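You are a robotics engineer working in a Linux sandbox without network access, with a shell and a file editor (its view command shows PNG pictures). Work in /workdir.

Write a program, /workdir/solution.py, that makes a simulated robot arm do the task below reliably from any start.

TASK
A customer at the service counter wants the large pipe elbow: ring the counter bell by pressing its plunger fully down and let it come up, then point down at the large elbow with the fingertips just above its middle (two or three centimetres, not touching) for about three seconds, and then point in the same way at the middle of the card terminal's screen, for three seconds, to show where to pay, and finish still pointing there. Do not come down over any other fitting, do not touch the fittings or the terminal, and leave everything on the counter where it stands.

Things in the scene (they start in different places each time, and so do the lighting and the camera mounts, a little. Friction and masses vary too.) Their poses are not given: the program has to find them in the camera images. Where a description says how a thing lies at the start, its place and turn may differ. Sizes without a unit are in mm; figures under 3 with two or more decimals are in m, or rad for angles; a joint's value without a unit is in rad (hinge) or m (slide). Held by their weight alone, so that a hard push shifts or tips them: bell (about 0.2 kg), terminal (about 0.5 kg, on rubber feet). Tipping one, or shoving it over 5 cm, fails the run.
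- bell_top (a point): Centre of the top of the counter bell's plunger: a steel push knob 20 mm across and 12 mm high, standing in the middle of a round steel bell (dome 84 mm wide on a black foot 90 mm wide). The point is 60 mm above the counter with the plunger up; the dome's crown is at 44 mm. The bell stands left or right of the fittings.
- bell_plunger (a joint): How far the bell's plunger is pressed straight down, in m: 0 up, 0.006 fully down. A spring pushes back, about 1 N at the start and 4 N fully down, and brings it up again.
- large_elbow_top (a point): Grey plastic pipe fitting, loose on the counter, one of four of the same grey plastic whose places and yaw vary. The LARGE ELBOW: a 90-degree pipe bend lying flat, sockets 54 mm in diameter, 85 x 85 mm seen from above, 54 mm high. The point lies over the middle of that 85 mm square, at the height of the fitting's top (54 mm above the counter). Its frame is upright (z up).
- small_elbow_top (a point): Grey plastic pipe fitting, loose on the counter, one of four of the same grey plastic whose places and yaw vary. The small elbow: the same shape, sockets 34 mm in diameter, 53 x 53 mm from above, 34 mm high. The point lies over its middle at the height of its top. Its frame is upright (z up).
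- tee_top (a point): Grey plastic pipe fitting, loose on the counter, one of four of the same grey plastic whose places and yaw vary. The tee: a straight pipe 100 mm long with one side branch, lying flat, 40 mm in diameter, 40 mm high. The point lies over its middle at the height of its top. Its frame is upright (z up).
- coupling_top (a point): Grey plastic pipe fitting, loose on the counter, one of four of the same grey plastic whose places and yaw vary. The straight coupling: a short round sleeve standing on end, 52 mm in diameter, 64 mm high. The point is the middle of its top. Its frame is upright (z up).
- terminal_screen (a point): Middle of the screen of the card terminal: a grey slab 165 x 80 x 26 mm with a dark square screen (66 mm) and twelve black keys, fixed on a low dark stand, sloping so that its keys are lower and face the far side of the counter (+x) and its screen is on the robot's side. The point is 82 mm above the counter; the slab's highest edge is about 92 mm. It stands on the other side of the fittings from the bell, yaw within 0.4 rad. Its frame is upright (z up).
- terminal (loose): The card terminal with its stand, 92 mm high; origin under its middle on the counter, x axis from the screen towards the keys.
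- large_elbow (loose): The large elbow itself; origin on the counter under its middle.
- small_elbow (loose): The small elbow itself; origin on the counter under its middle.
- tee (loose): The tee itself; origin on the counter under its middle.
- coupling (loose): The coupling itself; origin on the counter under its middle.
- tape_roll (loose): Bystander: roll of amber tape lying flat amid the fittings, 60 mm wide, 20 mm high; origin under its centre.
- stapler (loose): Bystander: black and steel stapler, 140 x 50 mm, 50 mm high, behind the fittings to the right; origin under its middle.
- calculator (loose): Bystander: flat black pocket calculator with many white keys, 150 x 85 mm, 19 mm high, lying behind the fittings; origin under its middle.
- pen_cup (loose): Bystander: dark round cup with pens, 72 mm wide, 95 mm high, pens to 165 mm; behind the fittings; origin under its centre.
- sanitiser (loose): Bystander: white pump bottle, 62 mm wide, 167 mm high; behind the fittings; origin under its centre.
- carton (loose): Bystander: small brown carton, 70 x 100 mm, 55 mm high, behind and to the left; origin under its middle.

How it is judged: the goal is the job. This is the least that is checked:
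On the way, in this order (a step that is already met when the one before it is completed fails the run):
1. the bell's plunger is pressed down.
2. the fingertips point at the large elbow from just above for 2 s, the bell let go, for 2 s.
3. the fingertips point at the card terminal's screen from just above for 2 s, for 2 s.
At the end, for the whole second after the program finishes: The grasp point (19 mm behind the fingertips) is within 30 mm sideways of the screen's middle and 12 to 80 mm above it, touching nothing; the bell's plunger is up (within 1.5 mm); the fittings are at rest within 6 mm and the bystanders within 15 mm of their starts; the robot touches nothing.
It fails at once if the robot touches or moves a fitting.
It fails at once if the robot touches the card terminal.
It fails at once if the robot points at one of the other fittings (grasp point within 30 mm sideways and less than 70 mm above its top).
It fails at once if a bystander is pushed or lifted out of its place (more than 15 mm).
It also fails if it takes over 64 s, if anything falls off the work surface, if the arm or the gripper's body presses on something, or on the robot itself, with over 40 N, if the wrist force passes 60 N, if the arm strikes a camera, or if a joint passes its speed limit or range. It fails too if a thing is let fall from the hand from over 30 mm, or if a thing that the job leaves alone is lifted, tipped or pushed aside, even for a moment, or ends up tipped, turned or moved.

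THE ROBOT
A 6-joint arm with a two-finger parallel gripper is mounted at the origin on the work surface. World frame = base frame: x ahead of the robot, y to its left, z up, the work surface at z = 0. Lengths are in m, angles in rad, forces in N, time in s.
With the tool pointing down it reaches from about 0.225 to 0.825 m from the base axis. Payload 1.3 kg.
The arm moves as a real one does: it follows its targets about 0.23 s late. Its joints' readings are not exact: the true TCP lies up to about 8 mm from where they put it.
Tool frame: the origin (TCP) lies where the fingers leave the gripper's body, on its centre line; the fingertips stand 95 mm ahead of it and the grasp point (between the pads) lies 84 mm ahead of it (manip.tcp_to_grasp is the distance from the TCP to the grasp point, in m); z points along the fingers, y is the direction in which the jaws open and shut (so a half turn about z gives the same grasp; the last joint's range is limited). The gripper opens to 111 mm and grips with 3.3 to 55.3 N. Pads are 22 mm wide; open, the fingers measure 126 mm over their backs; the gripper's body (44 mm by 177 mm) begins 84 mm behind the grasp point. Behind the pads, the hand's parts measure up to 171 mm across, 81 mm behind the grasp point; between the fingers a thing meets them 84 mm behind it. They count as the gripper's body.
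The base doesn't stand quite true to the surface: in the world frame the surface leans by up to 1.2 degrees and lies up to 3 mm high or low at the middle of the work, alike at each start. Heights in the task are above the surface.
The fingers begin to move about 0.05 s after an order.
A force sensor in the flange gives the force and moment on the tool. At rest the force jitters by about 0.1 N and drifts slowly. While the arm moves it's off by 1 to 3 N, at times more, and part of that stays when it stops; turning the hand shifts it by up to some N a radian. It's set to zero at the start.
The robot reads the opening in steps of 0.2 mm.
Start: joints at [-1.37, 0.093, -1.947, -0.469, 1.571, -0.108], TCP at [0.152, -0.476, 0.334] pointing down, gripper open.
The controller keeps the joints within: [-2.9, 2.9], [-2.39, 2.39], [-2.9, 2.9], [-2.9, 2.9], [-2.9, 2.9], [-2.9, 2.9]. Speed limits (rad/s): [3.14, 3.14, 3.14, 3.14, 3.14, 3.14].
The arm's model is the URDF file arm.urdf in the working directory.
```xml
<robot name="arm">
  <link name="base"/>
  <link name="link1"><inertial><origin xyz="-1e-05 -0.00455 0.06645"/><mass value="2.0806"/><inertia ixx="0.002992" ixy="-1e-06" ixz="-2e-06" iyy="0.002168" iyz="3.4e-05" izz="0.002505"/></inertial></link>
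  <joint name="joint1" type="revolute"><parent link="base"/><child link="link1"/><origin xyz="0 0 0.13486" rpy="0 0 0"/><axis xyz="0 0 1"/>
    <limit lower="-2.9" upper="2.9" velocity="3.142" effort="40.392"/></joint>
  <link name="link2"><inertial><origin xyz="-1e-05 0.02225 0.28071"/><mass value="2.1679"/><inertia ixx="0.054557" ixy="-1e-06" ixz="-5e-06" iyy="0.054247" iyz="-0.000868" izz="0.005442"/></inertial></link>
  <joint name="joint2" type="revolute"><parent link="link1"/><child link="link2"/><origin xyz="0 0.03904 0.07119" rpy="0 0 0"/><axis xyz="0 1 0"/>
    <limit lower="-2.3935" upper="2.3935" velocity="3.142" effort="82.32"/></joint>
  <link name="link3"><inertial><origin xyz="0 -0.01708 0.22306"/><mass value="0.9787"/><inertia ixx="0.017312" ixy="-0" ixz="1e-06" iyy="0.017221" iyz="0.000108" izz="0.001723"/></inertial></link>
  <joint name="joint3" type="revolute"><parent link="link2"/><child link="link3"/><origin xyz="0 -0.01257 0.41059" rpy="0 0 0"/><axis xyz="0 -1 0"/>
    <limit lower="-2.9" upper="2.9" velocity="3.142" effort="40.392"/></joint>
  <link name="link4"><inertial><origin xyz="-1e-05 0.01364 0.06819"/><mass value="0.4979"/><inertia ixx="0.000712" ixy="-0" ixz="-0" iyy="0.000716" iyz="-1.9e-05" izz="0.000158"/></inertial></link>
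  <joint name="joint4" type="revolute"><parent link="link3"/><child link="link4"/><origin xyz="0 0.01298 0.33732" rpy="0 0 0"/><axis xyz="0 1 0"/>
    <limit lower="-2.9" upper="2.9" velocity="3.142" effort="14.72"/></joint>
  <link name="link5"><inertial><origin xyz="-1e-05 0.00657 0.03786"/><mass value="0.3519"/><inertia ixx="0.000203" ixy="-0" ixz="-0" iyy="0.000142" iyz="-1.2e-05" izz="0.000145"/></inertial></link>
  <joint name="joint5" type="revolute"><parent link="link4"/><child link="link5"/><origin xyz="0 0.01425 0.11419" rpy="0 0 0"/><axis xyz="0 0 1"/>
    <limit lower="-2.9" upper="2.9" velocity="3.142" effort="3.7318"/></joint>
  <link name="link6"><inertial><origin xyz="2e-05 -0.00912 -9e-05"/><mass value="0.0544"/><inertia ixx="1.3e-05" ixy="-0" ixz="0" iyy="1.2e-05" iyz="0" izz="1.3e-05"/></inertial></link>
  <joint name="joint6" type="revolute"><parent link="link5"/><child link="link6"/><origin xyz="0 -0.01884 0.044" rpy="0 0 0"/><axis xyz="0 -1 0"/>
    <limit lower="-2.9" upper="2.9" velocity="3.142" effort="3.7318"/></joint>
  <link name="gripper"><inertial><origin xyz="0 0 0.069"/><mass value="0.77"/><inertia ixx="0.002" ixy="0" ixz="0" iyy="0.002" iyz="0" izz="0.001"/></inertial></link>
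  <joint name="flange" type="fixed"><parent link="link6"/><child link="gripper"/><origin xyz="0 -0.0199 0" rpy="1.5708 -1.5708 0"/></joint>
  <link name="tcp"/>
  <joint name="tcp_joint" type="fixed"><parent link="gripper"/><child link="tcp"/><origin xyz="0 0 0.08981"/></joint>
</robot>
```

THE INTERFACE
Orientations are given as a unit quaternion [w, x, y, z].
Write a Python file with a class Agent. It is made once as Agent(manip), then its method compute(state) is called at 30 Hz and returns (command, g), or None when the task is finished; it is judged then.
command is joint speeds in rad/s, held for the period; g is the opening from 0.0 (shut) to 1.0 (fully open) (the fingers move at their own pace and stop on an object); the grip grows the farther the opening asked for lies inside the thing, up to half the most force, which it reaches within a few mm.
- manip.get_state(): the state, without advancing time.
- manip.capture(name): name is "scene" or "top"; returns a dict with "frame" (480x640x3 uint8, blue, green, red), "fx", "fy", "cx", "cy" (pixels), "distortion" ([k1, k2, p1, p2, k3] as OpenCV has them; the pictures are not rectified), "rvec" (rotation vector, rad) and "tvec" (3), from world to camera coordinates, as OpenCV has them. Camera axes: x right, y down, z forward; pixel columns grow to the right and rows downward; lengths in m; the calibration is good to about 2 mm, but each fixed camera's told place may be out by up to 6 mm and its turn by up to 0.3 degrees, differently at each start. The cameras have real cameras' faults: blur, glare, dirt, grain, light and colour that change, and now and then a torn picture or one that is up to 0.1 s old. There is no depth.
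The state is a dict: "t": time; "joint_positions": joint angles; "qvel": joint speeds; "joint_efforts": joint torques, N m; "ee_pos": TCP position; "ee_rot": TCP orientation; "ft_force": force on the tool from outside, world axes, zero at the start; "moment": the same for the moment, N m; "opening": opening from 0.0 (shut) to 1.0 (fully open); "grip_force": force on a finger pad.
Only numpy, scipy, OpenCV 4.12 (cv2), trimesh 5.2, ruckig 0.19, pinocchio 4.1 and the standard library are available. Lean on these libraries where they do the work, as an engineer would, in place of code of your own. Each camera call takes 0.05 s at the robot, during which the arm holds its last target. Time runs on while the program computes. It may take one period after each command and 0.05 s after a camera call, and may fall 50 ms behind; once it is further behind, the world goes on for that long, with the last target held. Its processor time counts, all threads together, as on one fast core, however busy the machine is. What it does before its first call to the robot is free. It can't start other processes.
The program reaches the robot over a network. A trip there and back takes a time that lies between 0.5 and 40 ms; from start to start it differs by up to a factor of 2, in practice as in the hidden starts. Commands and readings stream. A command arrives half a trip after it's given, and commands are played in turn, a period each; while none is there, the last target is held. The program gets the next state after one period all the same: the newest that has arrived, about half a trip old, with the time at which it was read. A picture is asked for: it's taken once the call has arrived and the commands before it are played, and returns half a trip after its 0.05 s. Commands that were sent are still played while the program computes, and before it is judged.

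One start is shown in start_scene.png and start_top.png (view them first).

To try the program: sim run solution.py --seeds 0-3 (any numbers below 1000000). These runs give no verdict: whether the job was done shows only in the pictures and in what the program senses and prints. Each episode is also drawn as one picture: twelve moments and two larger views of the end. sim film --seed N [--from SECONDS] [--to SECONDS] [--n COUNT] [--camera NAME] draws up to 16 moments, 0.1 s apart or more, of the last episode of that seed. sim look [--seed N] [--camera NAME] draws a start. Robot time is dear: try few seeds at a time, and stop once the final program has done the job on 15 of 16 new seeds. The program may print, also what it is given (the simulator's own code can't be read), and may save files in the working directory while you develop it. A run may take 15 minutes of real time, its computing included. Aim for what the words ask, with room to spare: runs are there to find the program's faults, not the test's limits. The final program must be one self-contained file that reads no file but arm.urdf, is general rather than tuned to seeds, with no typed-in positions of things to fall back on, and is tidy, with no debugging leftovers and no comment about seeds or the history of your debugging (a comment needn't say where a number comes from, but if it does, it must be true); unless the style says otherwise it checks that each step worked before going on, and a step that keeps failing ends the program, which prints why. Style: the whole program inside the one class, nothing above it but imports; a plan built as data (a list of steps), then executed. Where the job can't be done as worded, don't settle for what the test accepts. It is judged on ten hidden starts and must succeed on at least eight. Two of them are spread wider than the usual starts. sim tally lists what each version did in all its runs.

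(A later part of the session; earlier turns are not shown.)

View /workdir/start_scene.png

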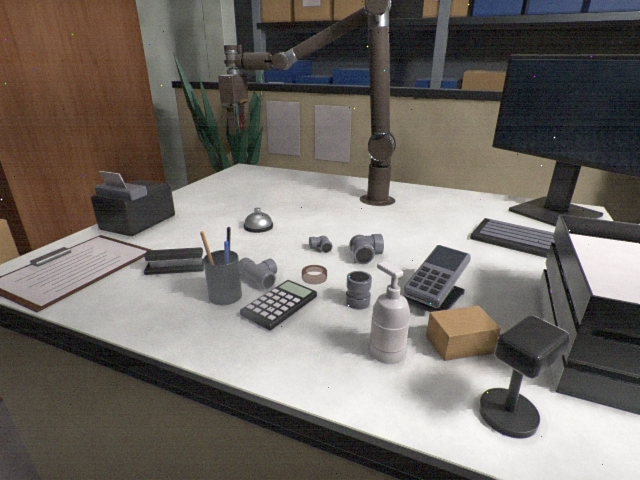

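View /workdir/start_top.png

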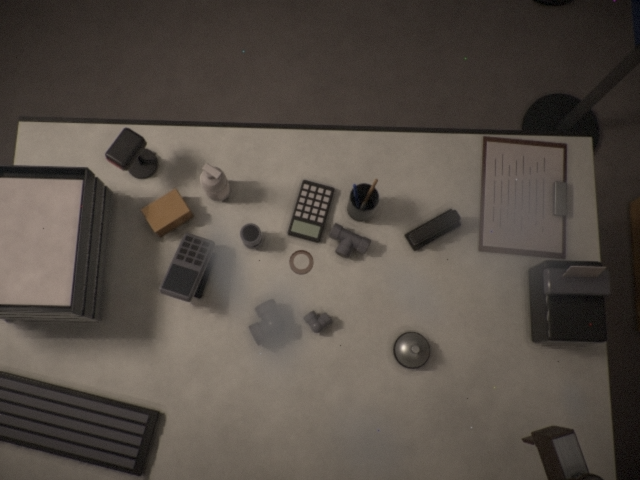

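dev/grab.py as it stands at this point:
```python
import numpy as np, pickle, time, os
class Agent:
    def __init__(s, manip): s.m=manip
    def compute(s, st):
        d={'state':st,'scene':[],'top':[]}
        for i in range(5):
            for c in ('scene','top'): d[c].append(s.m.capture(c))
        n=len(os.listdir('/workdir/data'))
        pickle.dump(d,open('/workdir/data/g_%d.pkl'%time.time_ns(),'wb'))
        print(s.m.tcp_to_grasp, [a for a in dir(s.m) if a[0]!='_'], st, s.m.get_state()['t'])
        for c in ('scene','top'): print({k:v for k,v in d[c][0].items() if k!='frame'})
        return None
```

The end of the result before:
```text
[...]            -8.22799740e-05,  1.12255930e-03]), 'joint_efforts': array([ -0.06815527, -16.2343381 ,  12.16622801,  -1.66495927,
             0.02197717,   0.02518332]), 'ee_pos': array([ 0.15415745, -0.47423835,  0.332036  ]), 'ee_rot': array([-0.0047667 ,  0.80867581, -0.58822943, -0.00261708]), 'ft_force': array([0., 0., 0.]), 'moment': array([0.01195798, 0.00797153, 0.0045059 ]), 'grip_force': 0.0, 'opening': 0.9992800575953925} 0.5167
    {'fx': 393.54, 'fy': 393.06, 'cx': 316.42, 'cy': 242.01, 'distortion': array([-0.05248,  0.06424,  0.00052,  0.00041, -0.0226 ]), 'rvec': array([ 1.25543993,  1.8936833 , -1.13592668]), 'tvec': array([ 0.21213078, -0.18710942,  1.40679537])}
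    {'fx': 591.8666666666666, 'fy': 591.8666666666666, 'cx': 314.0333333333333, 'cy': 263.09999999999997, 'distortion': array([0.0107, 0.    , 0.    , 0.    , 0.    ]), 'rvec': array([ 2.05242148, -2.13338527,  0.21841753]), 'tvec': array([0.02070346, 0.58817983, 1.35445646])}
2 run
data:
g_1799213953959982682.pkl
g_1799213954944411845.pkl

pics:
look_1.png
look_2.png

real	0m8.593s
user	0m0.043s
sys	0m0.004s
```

```bash
cd /workdir; sed -i '/print(/d' dev/grab.py; sim run dev/grab.py --seeds 2-17 | grep -v peaks| tr '\n' ' '; i=0; for f in $(ls data/g_*); do mv $f data/s$i.pkl; i=$((i+1)); done
cat > dev/common.py <<'E'
import numpy as np, cv2, pickle
def load(i): return pickle.load(open(f'/workdir/data/s{i}.pkl','rb'))
def K(c): return np.array([[c['fx'],0,c['cx']],[0,c['fy'],c['cy']],[0,0,1.]])
def proj(c,P): return cv2.projectPoints(np.asarray(P,float).reshape(-1,3),c['rvec'],c['tvec'],K(c),c['distortion'])[0].reshape(-1,2)
def med(cs): return np.median([c['frame'] for c in cs],0).astype(np.uint8)
def ortho(c,im,z,res=0.001,x=(0.2,0.85),y=(-0.45,0.45)):
    X,Y=np.meshgrid(np.arange(x[1],x[0],-res),np.arange(y[1],y[0],-res),indexing='ij')
    uv=proj(c,np.stack([X,Y,np.full_like(X,z)],-1)).reshape(*X.shape,2).astype(np.float32)
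    return cv2.remap(im,uv[...,0],uv[...,1],cv2.INTER_CUBIC)
E
cd dev; python -c "
from common import *
for k in range(3):
  T=[];S=[]
  for i in range(6*k,6*k+6):
    d=load(i);c=d['top'][0]
    print(i,[(-cv2.Rodrigues(d[n][0]['rvec'])[0].T@d[n][0]['tvec']).round(3) for n in ('top','scene')])
    T.append(ortho(c,med(d['top']),0.03)); S.append(cv2.resize(med(d['scene'])[160:360,130:530],None,fx=2.25,fy=2.25,interpolation=cv2.INTER_CUBIC))
  cv2.imwrite(f'../pics/T{k}.png',np.vstack([np.hstack(T[j:j+2]) for j in (0,2,4)]))
  cv2.imwrite(f'../pics/S{k}.png',np.vstack([np.hstack(S[j:j+2]) for j in (0,2,4)]))
"
```

View /workdir/pics/T0.png

View /workdir/pics/S0.png

```text
seed 2: ran (1.82 s) seed 3: ran (1.82 s) seed 4: ran (1.82 s) seed 5: ran (1.82 s) seed 6: ran (1.82 s) seed 7: ran (1.82 s) seed 8: ran (1.82 s) seed 9: ran (1.82 s) seed 10: ran (1.82 s) seed 11: ran (1.82 s) seed 12: ran (1.82 s) seed 13: ran (1.81 s) seed 14: ran (1.82 s) seed 15: ran (1.82 s) seed 16: ran (1.82 s) seed 17: ran (1.82 s) 16 run 0 [array([ 0.269, -0.022,  1.452]), array([1.319, 0.301, 0.477])]
1 [array([ 0.287, -0.032,  1.431]), array([1.317, 0.322, 0.515])]
2 [array([ 0.28 , -0.005,  1.458]), array([1.336, 0.329, 0.501])]
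3 [array([ 0.293, -0.022,  1.458]), array([1.335, 0.313, 0.502])]
4 [array([ 0.279, -0.01 ,  1.443]), array([1.323, 0.31 , 0.501])]
5 [array([ 0.27 , -0.035,  1.455]), array([1.333, 0.338, 0.502])]
6 [array([ 0.266, -0.031,  1.436]), array([1.311, 0.306, 0.476])]
7 [array([ 0.306, -0.036,  1.445]), array([1.318, 0.317, 0.508])]
8 [array([ 0.301, -0.014,  1.448]), array([1.35 , 0.322, 0.476])]
9 [array([ 0.279, -0.023,  1.457]), array([1.324, 0.33 , 0.488])]
10 [array([ 0.306, -0.032,  1.462]), array([1.32 , 0.327, 0.499])]
11 [array([ 0.289, -0.015,  1.445]), array([1.323, 0.328, 0.511])]
12 [array([ 0.276, -0.03 ,  1.462]), array([1.311, 0.339, 0.5  ])]
13 [array([ 0.303, -0.025,  1.459]), array([1.341, 0.324, 0.505])]
14 [array([ 0.3  , -0.023,  1.45 ]), array([1.335, 0.312, 0.494])]
15 [array([ 0.276, -0.018,  1.457]), array([1.319, 0.298, 0.486])]
16 [array([ 0.28 , -0.045,  1.454]), array([1.341, 0.319, 0.488])]
17 [array([ 0.307, -0.01 ,  1.442]), array([1.33 , 0.307, 0.5  ])]
```

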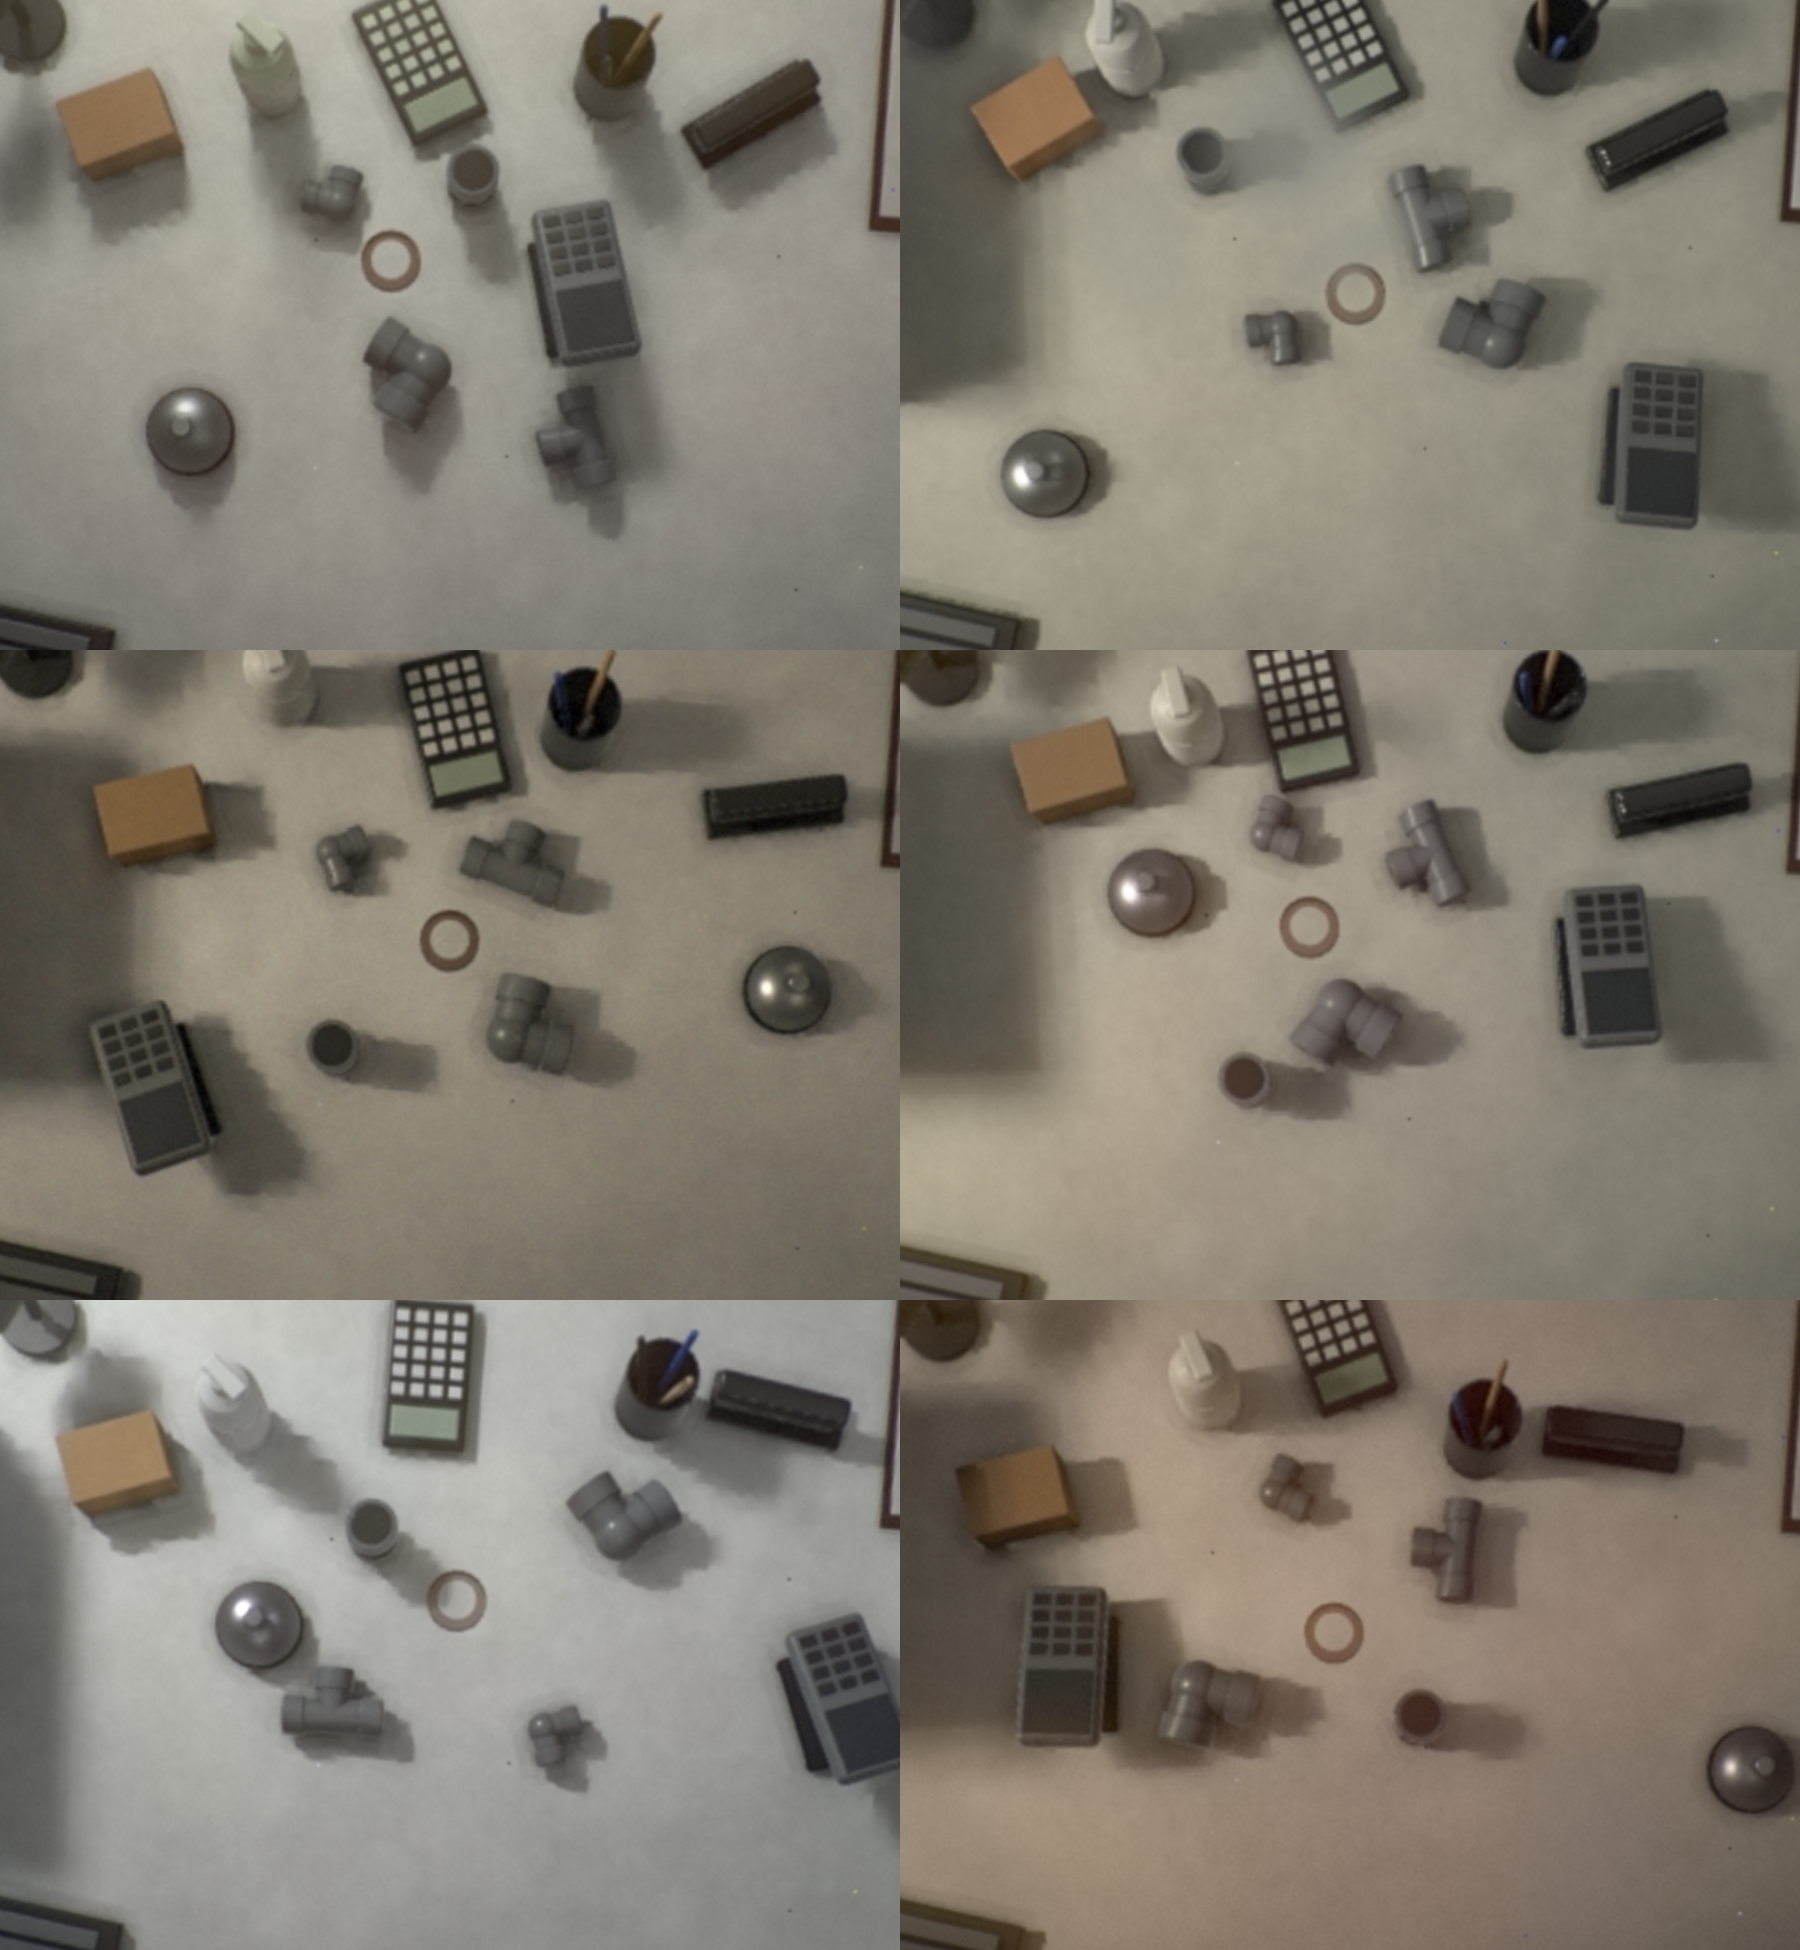

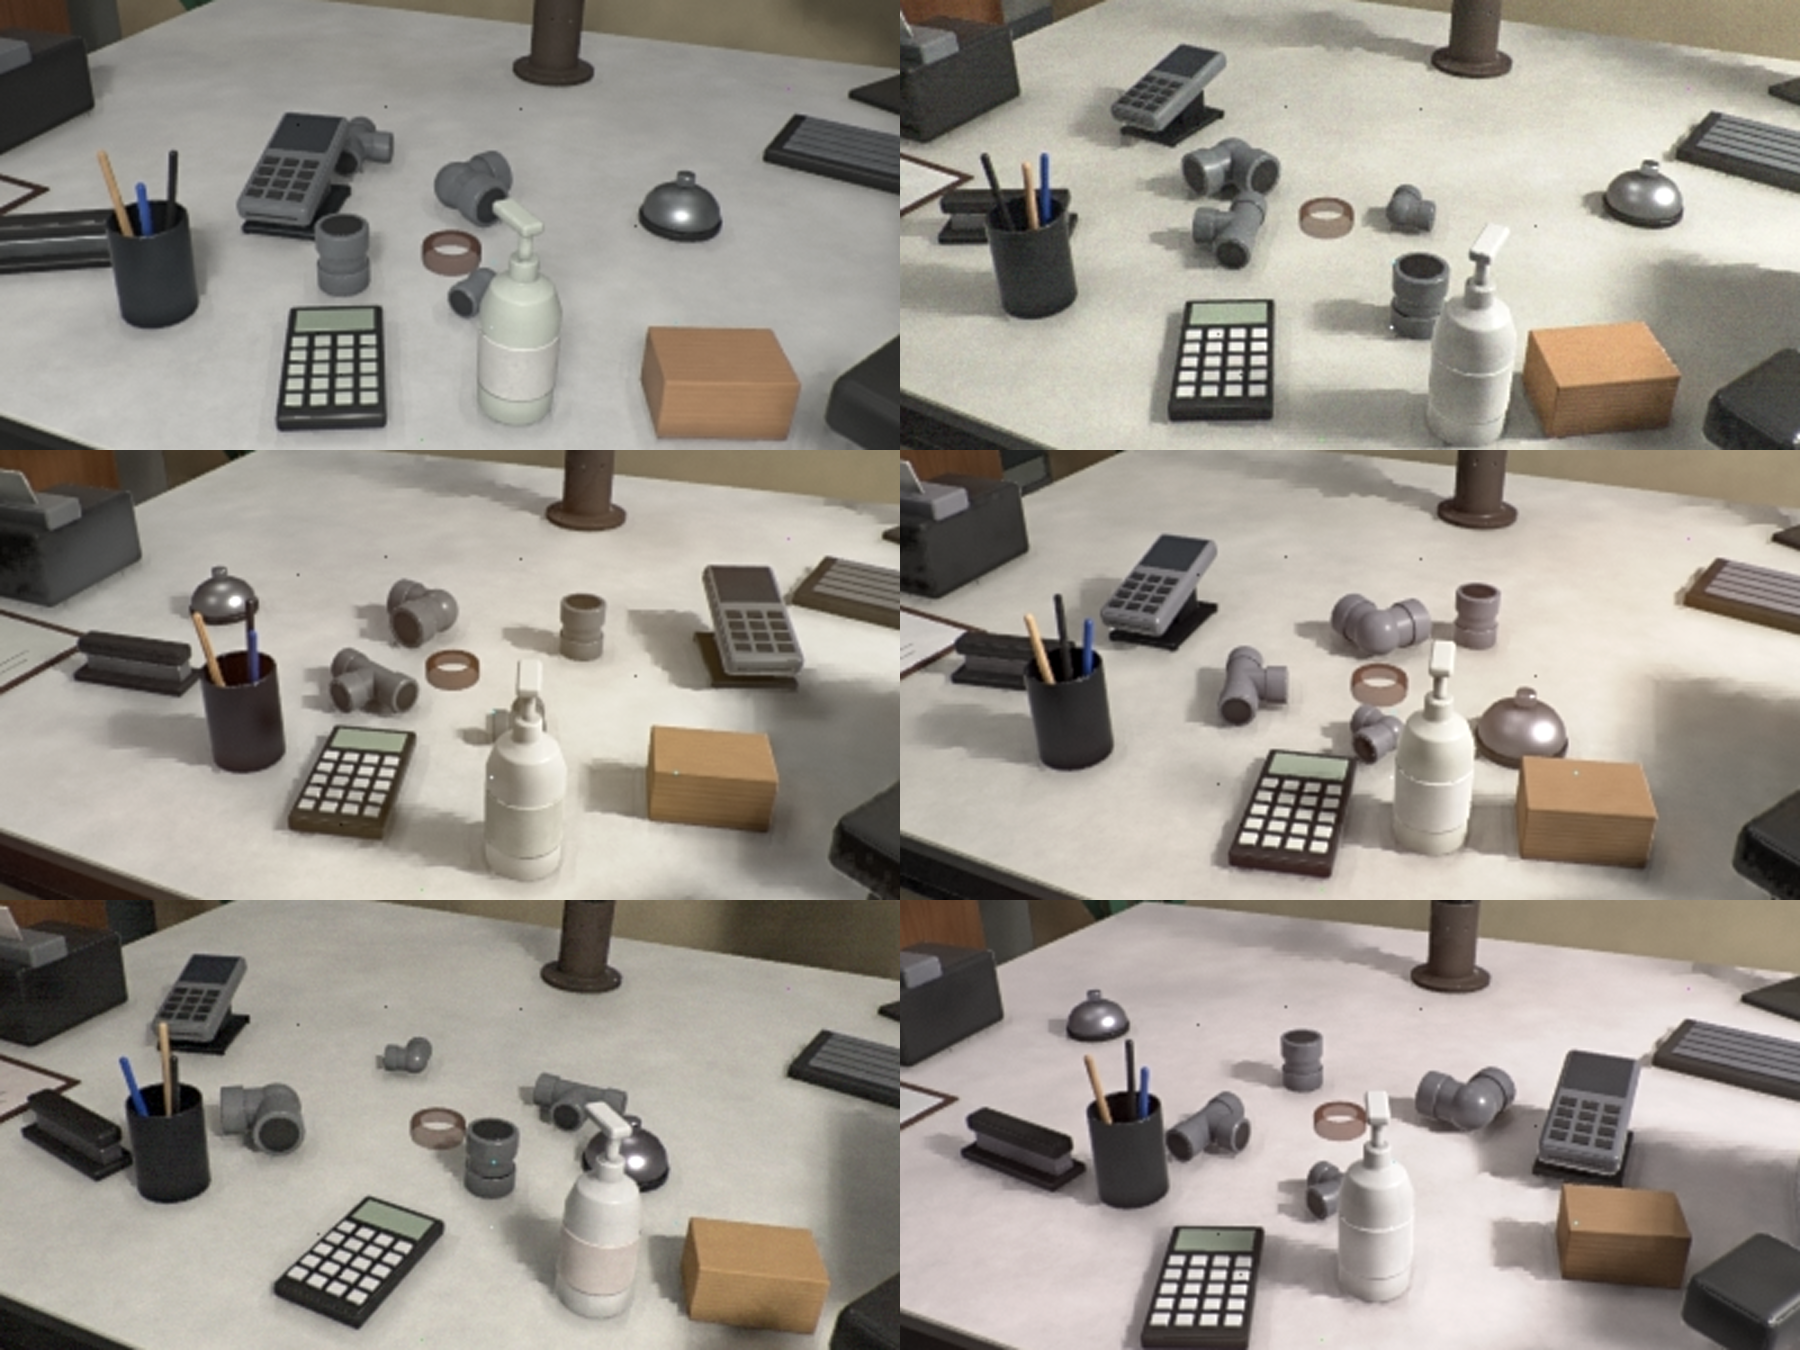

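View /workdir/pics/T1.png

View /workdir/pics/T2.png

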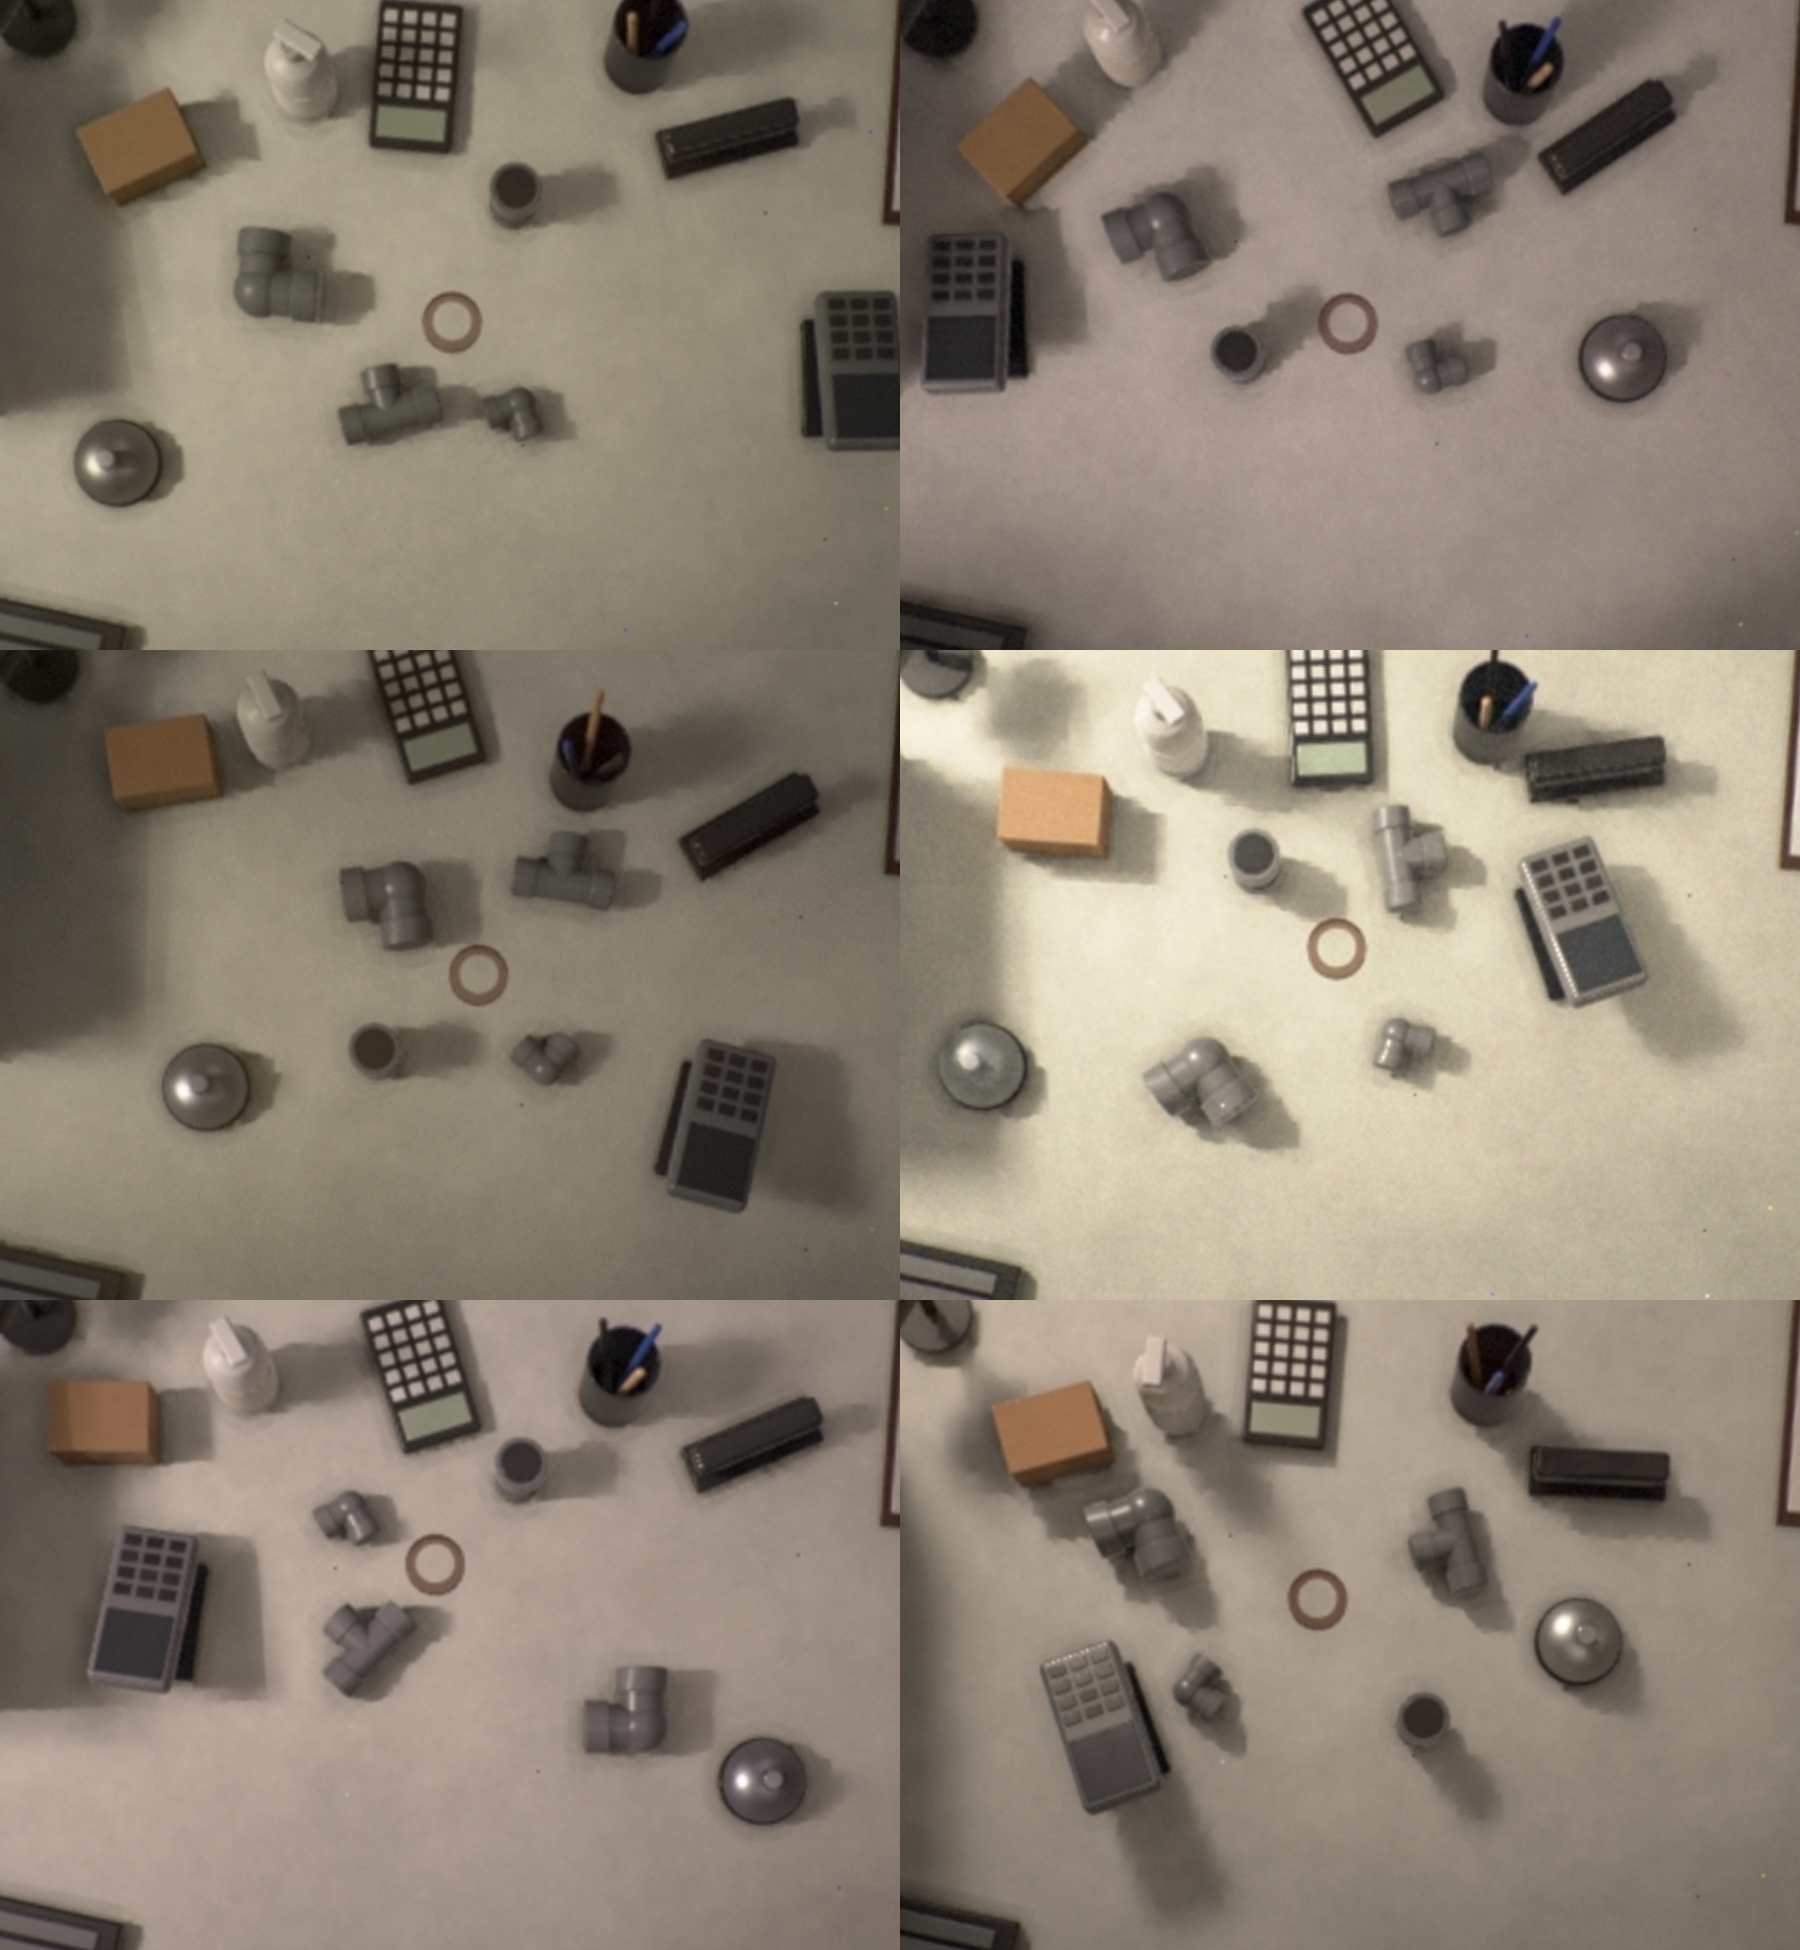

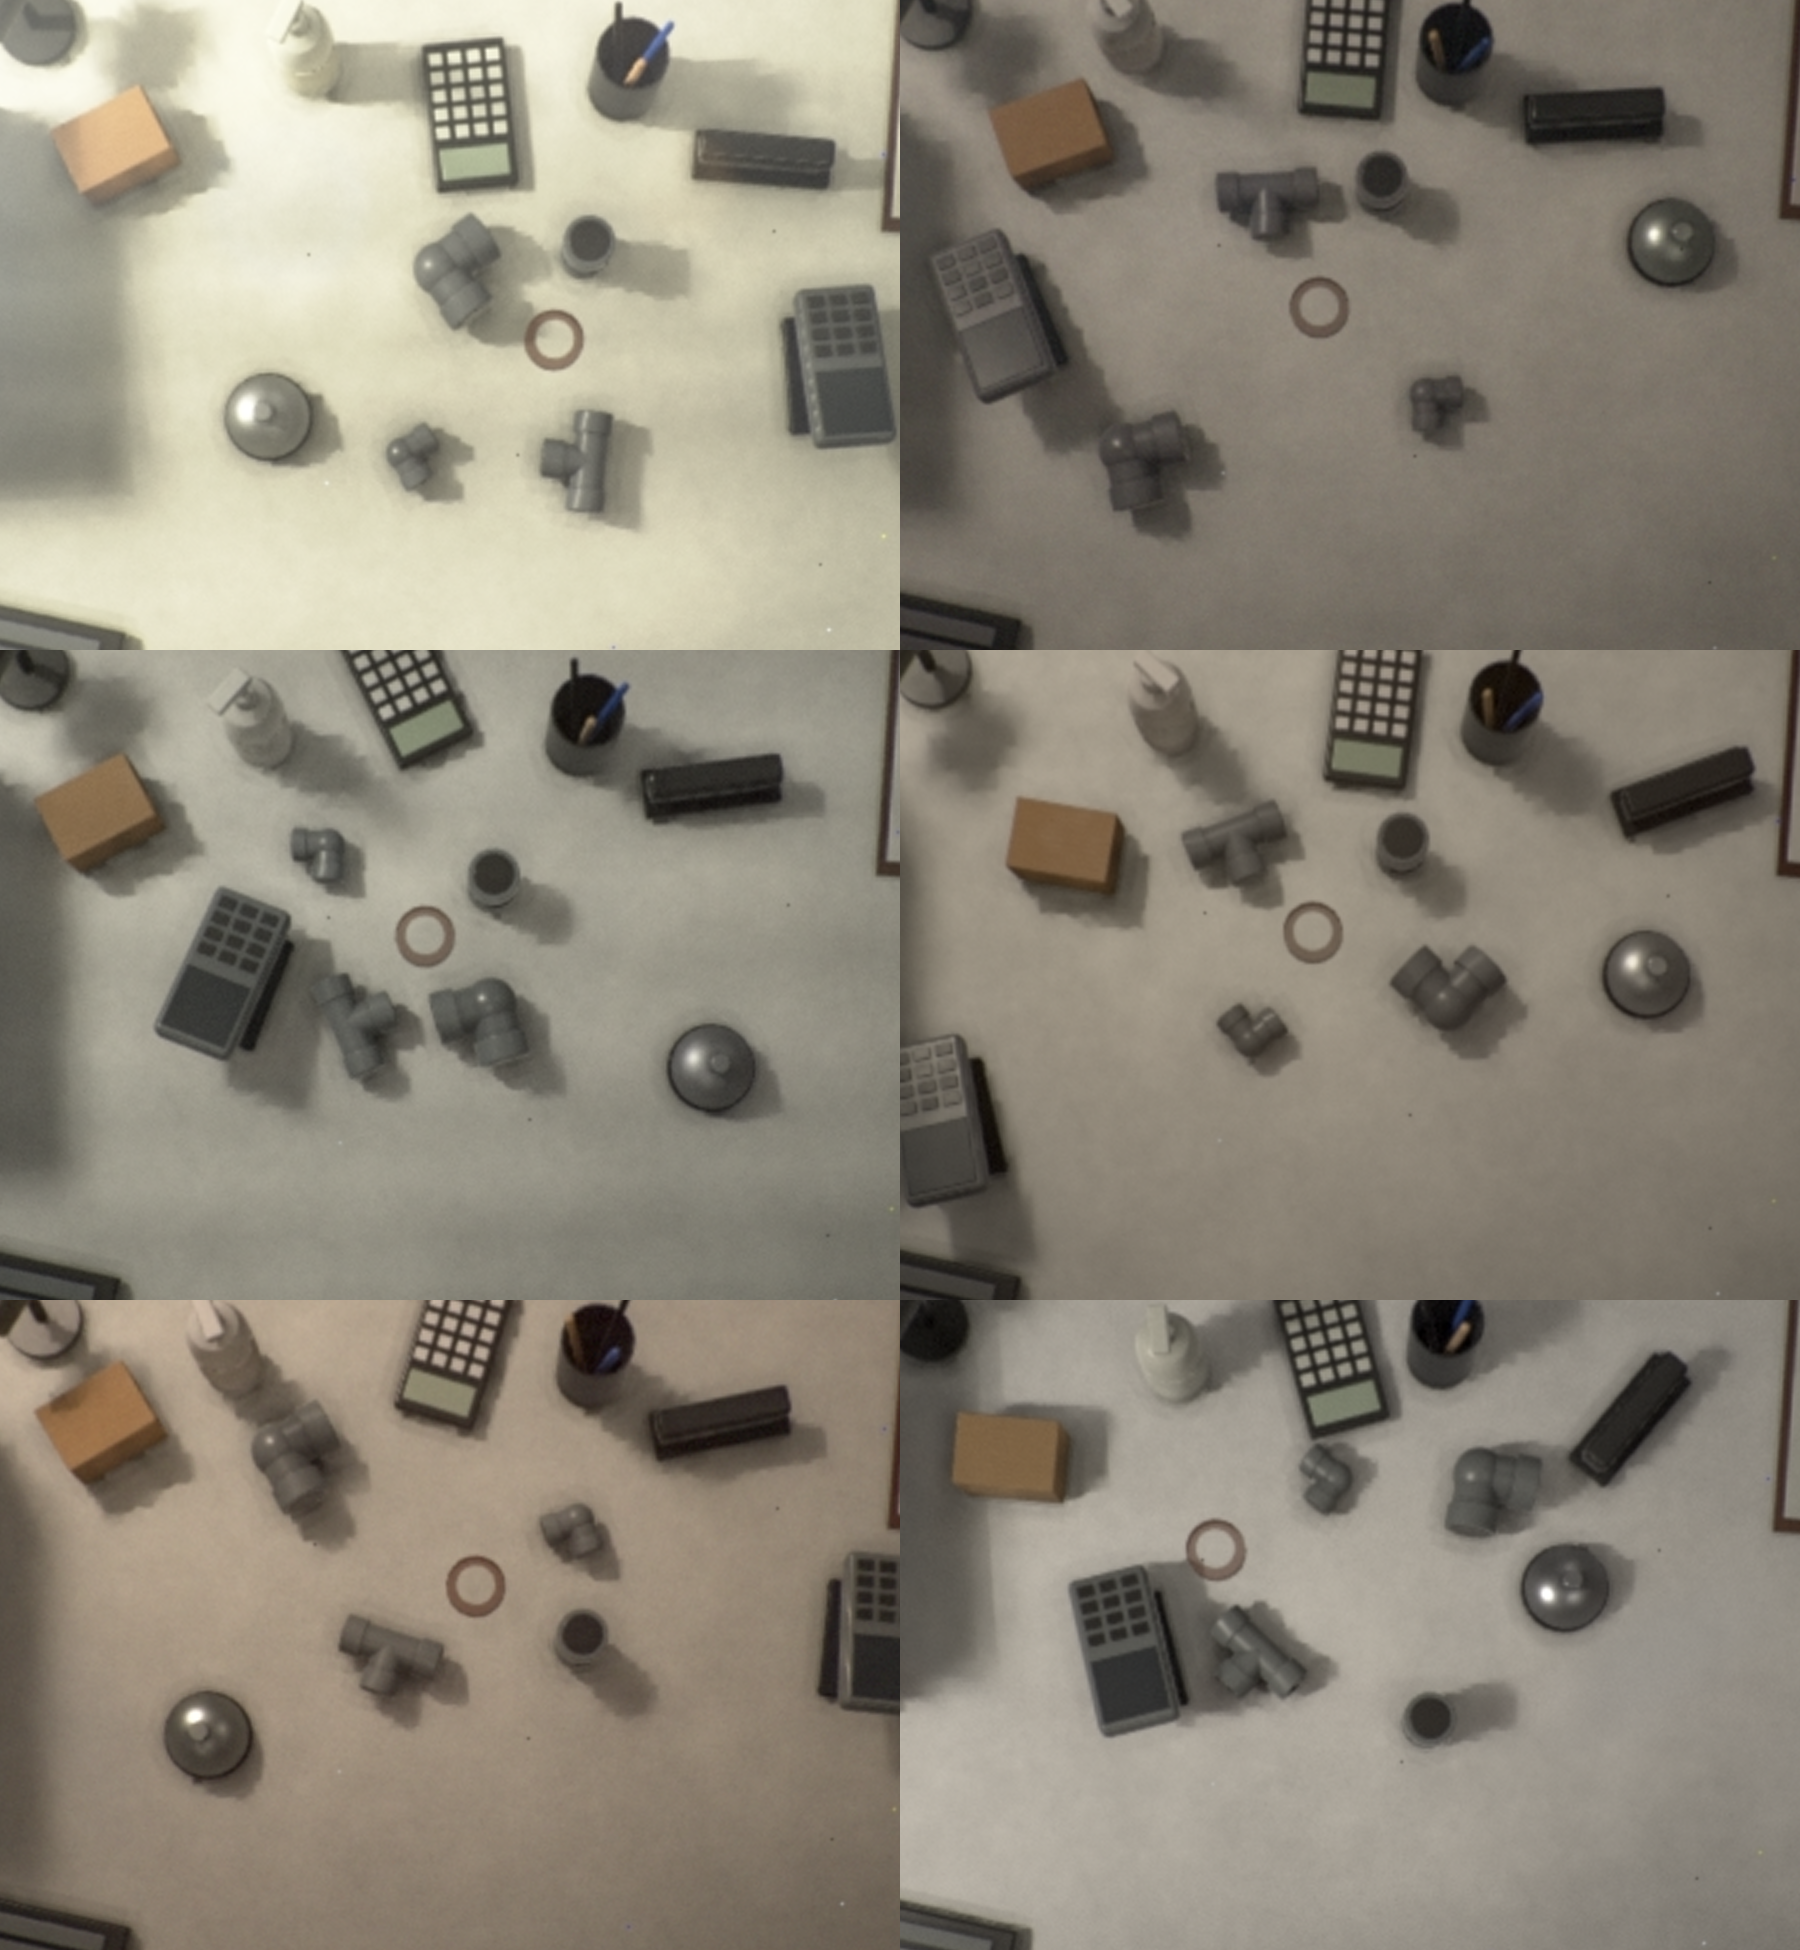

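```bash
cd /workdir/dev; python -c "
from common import *
print(np.array([load(i)['state']['joint_positions'] for i in range(18)]).std(0))
def crop(i,n,P,w=45):
    d=load(i);c=d[n][0];uv=proj(c,P)[0];im=np.mean([c['frame'] for c in d[n]],0).astype(np.uint8)
    return cv2.resize(cv2.getRectSubPix(im,(2*w,2*w),tuple(map(float,uv))),(450,450),interpolation=cv2.INTER_CUBIC)
L=[(10,[.44,-.175,.03]),(10,[.37,-.31,.03]),(10,[.54,.3,.05]),(1,[.41,-.31,.05]),(4,[.63,-.17,.03]),(15,[.53,-.08,.03]),(12,[.39,-.13,.02]),(3,[.6,.2,.03])]
R=[]
for k in (0,4):
  for n in ('top','scene'): R.append(np.hstack([crop(i,n,P) for i,P in L[k:k+4]]))
cv2.imwrite('../pics/z.png',np.vstack(R))
"
```

View /workdir/pics/z.png

```text
[2.29423052e-05 1.74284809e-05 2.73137439e-05 3.15306942e-05
 2.74248298e-05 3.01845289e-05]
```

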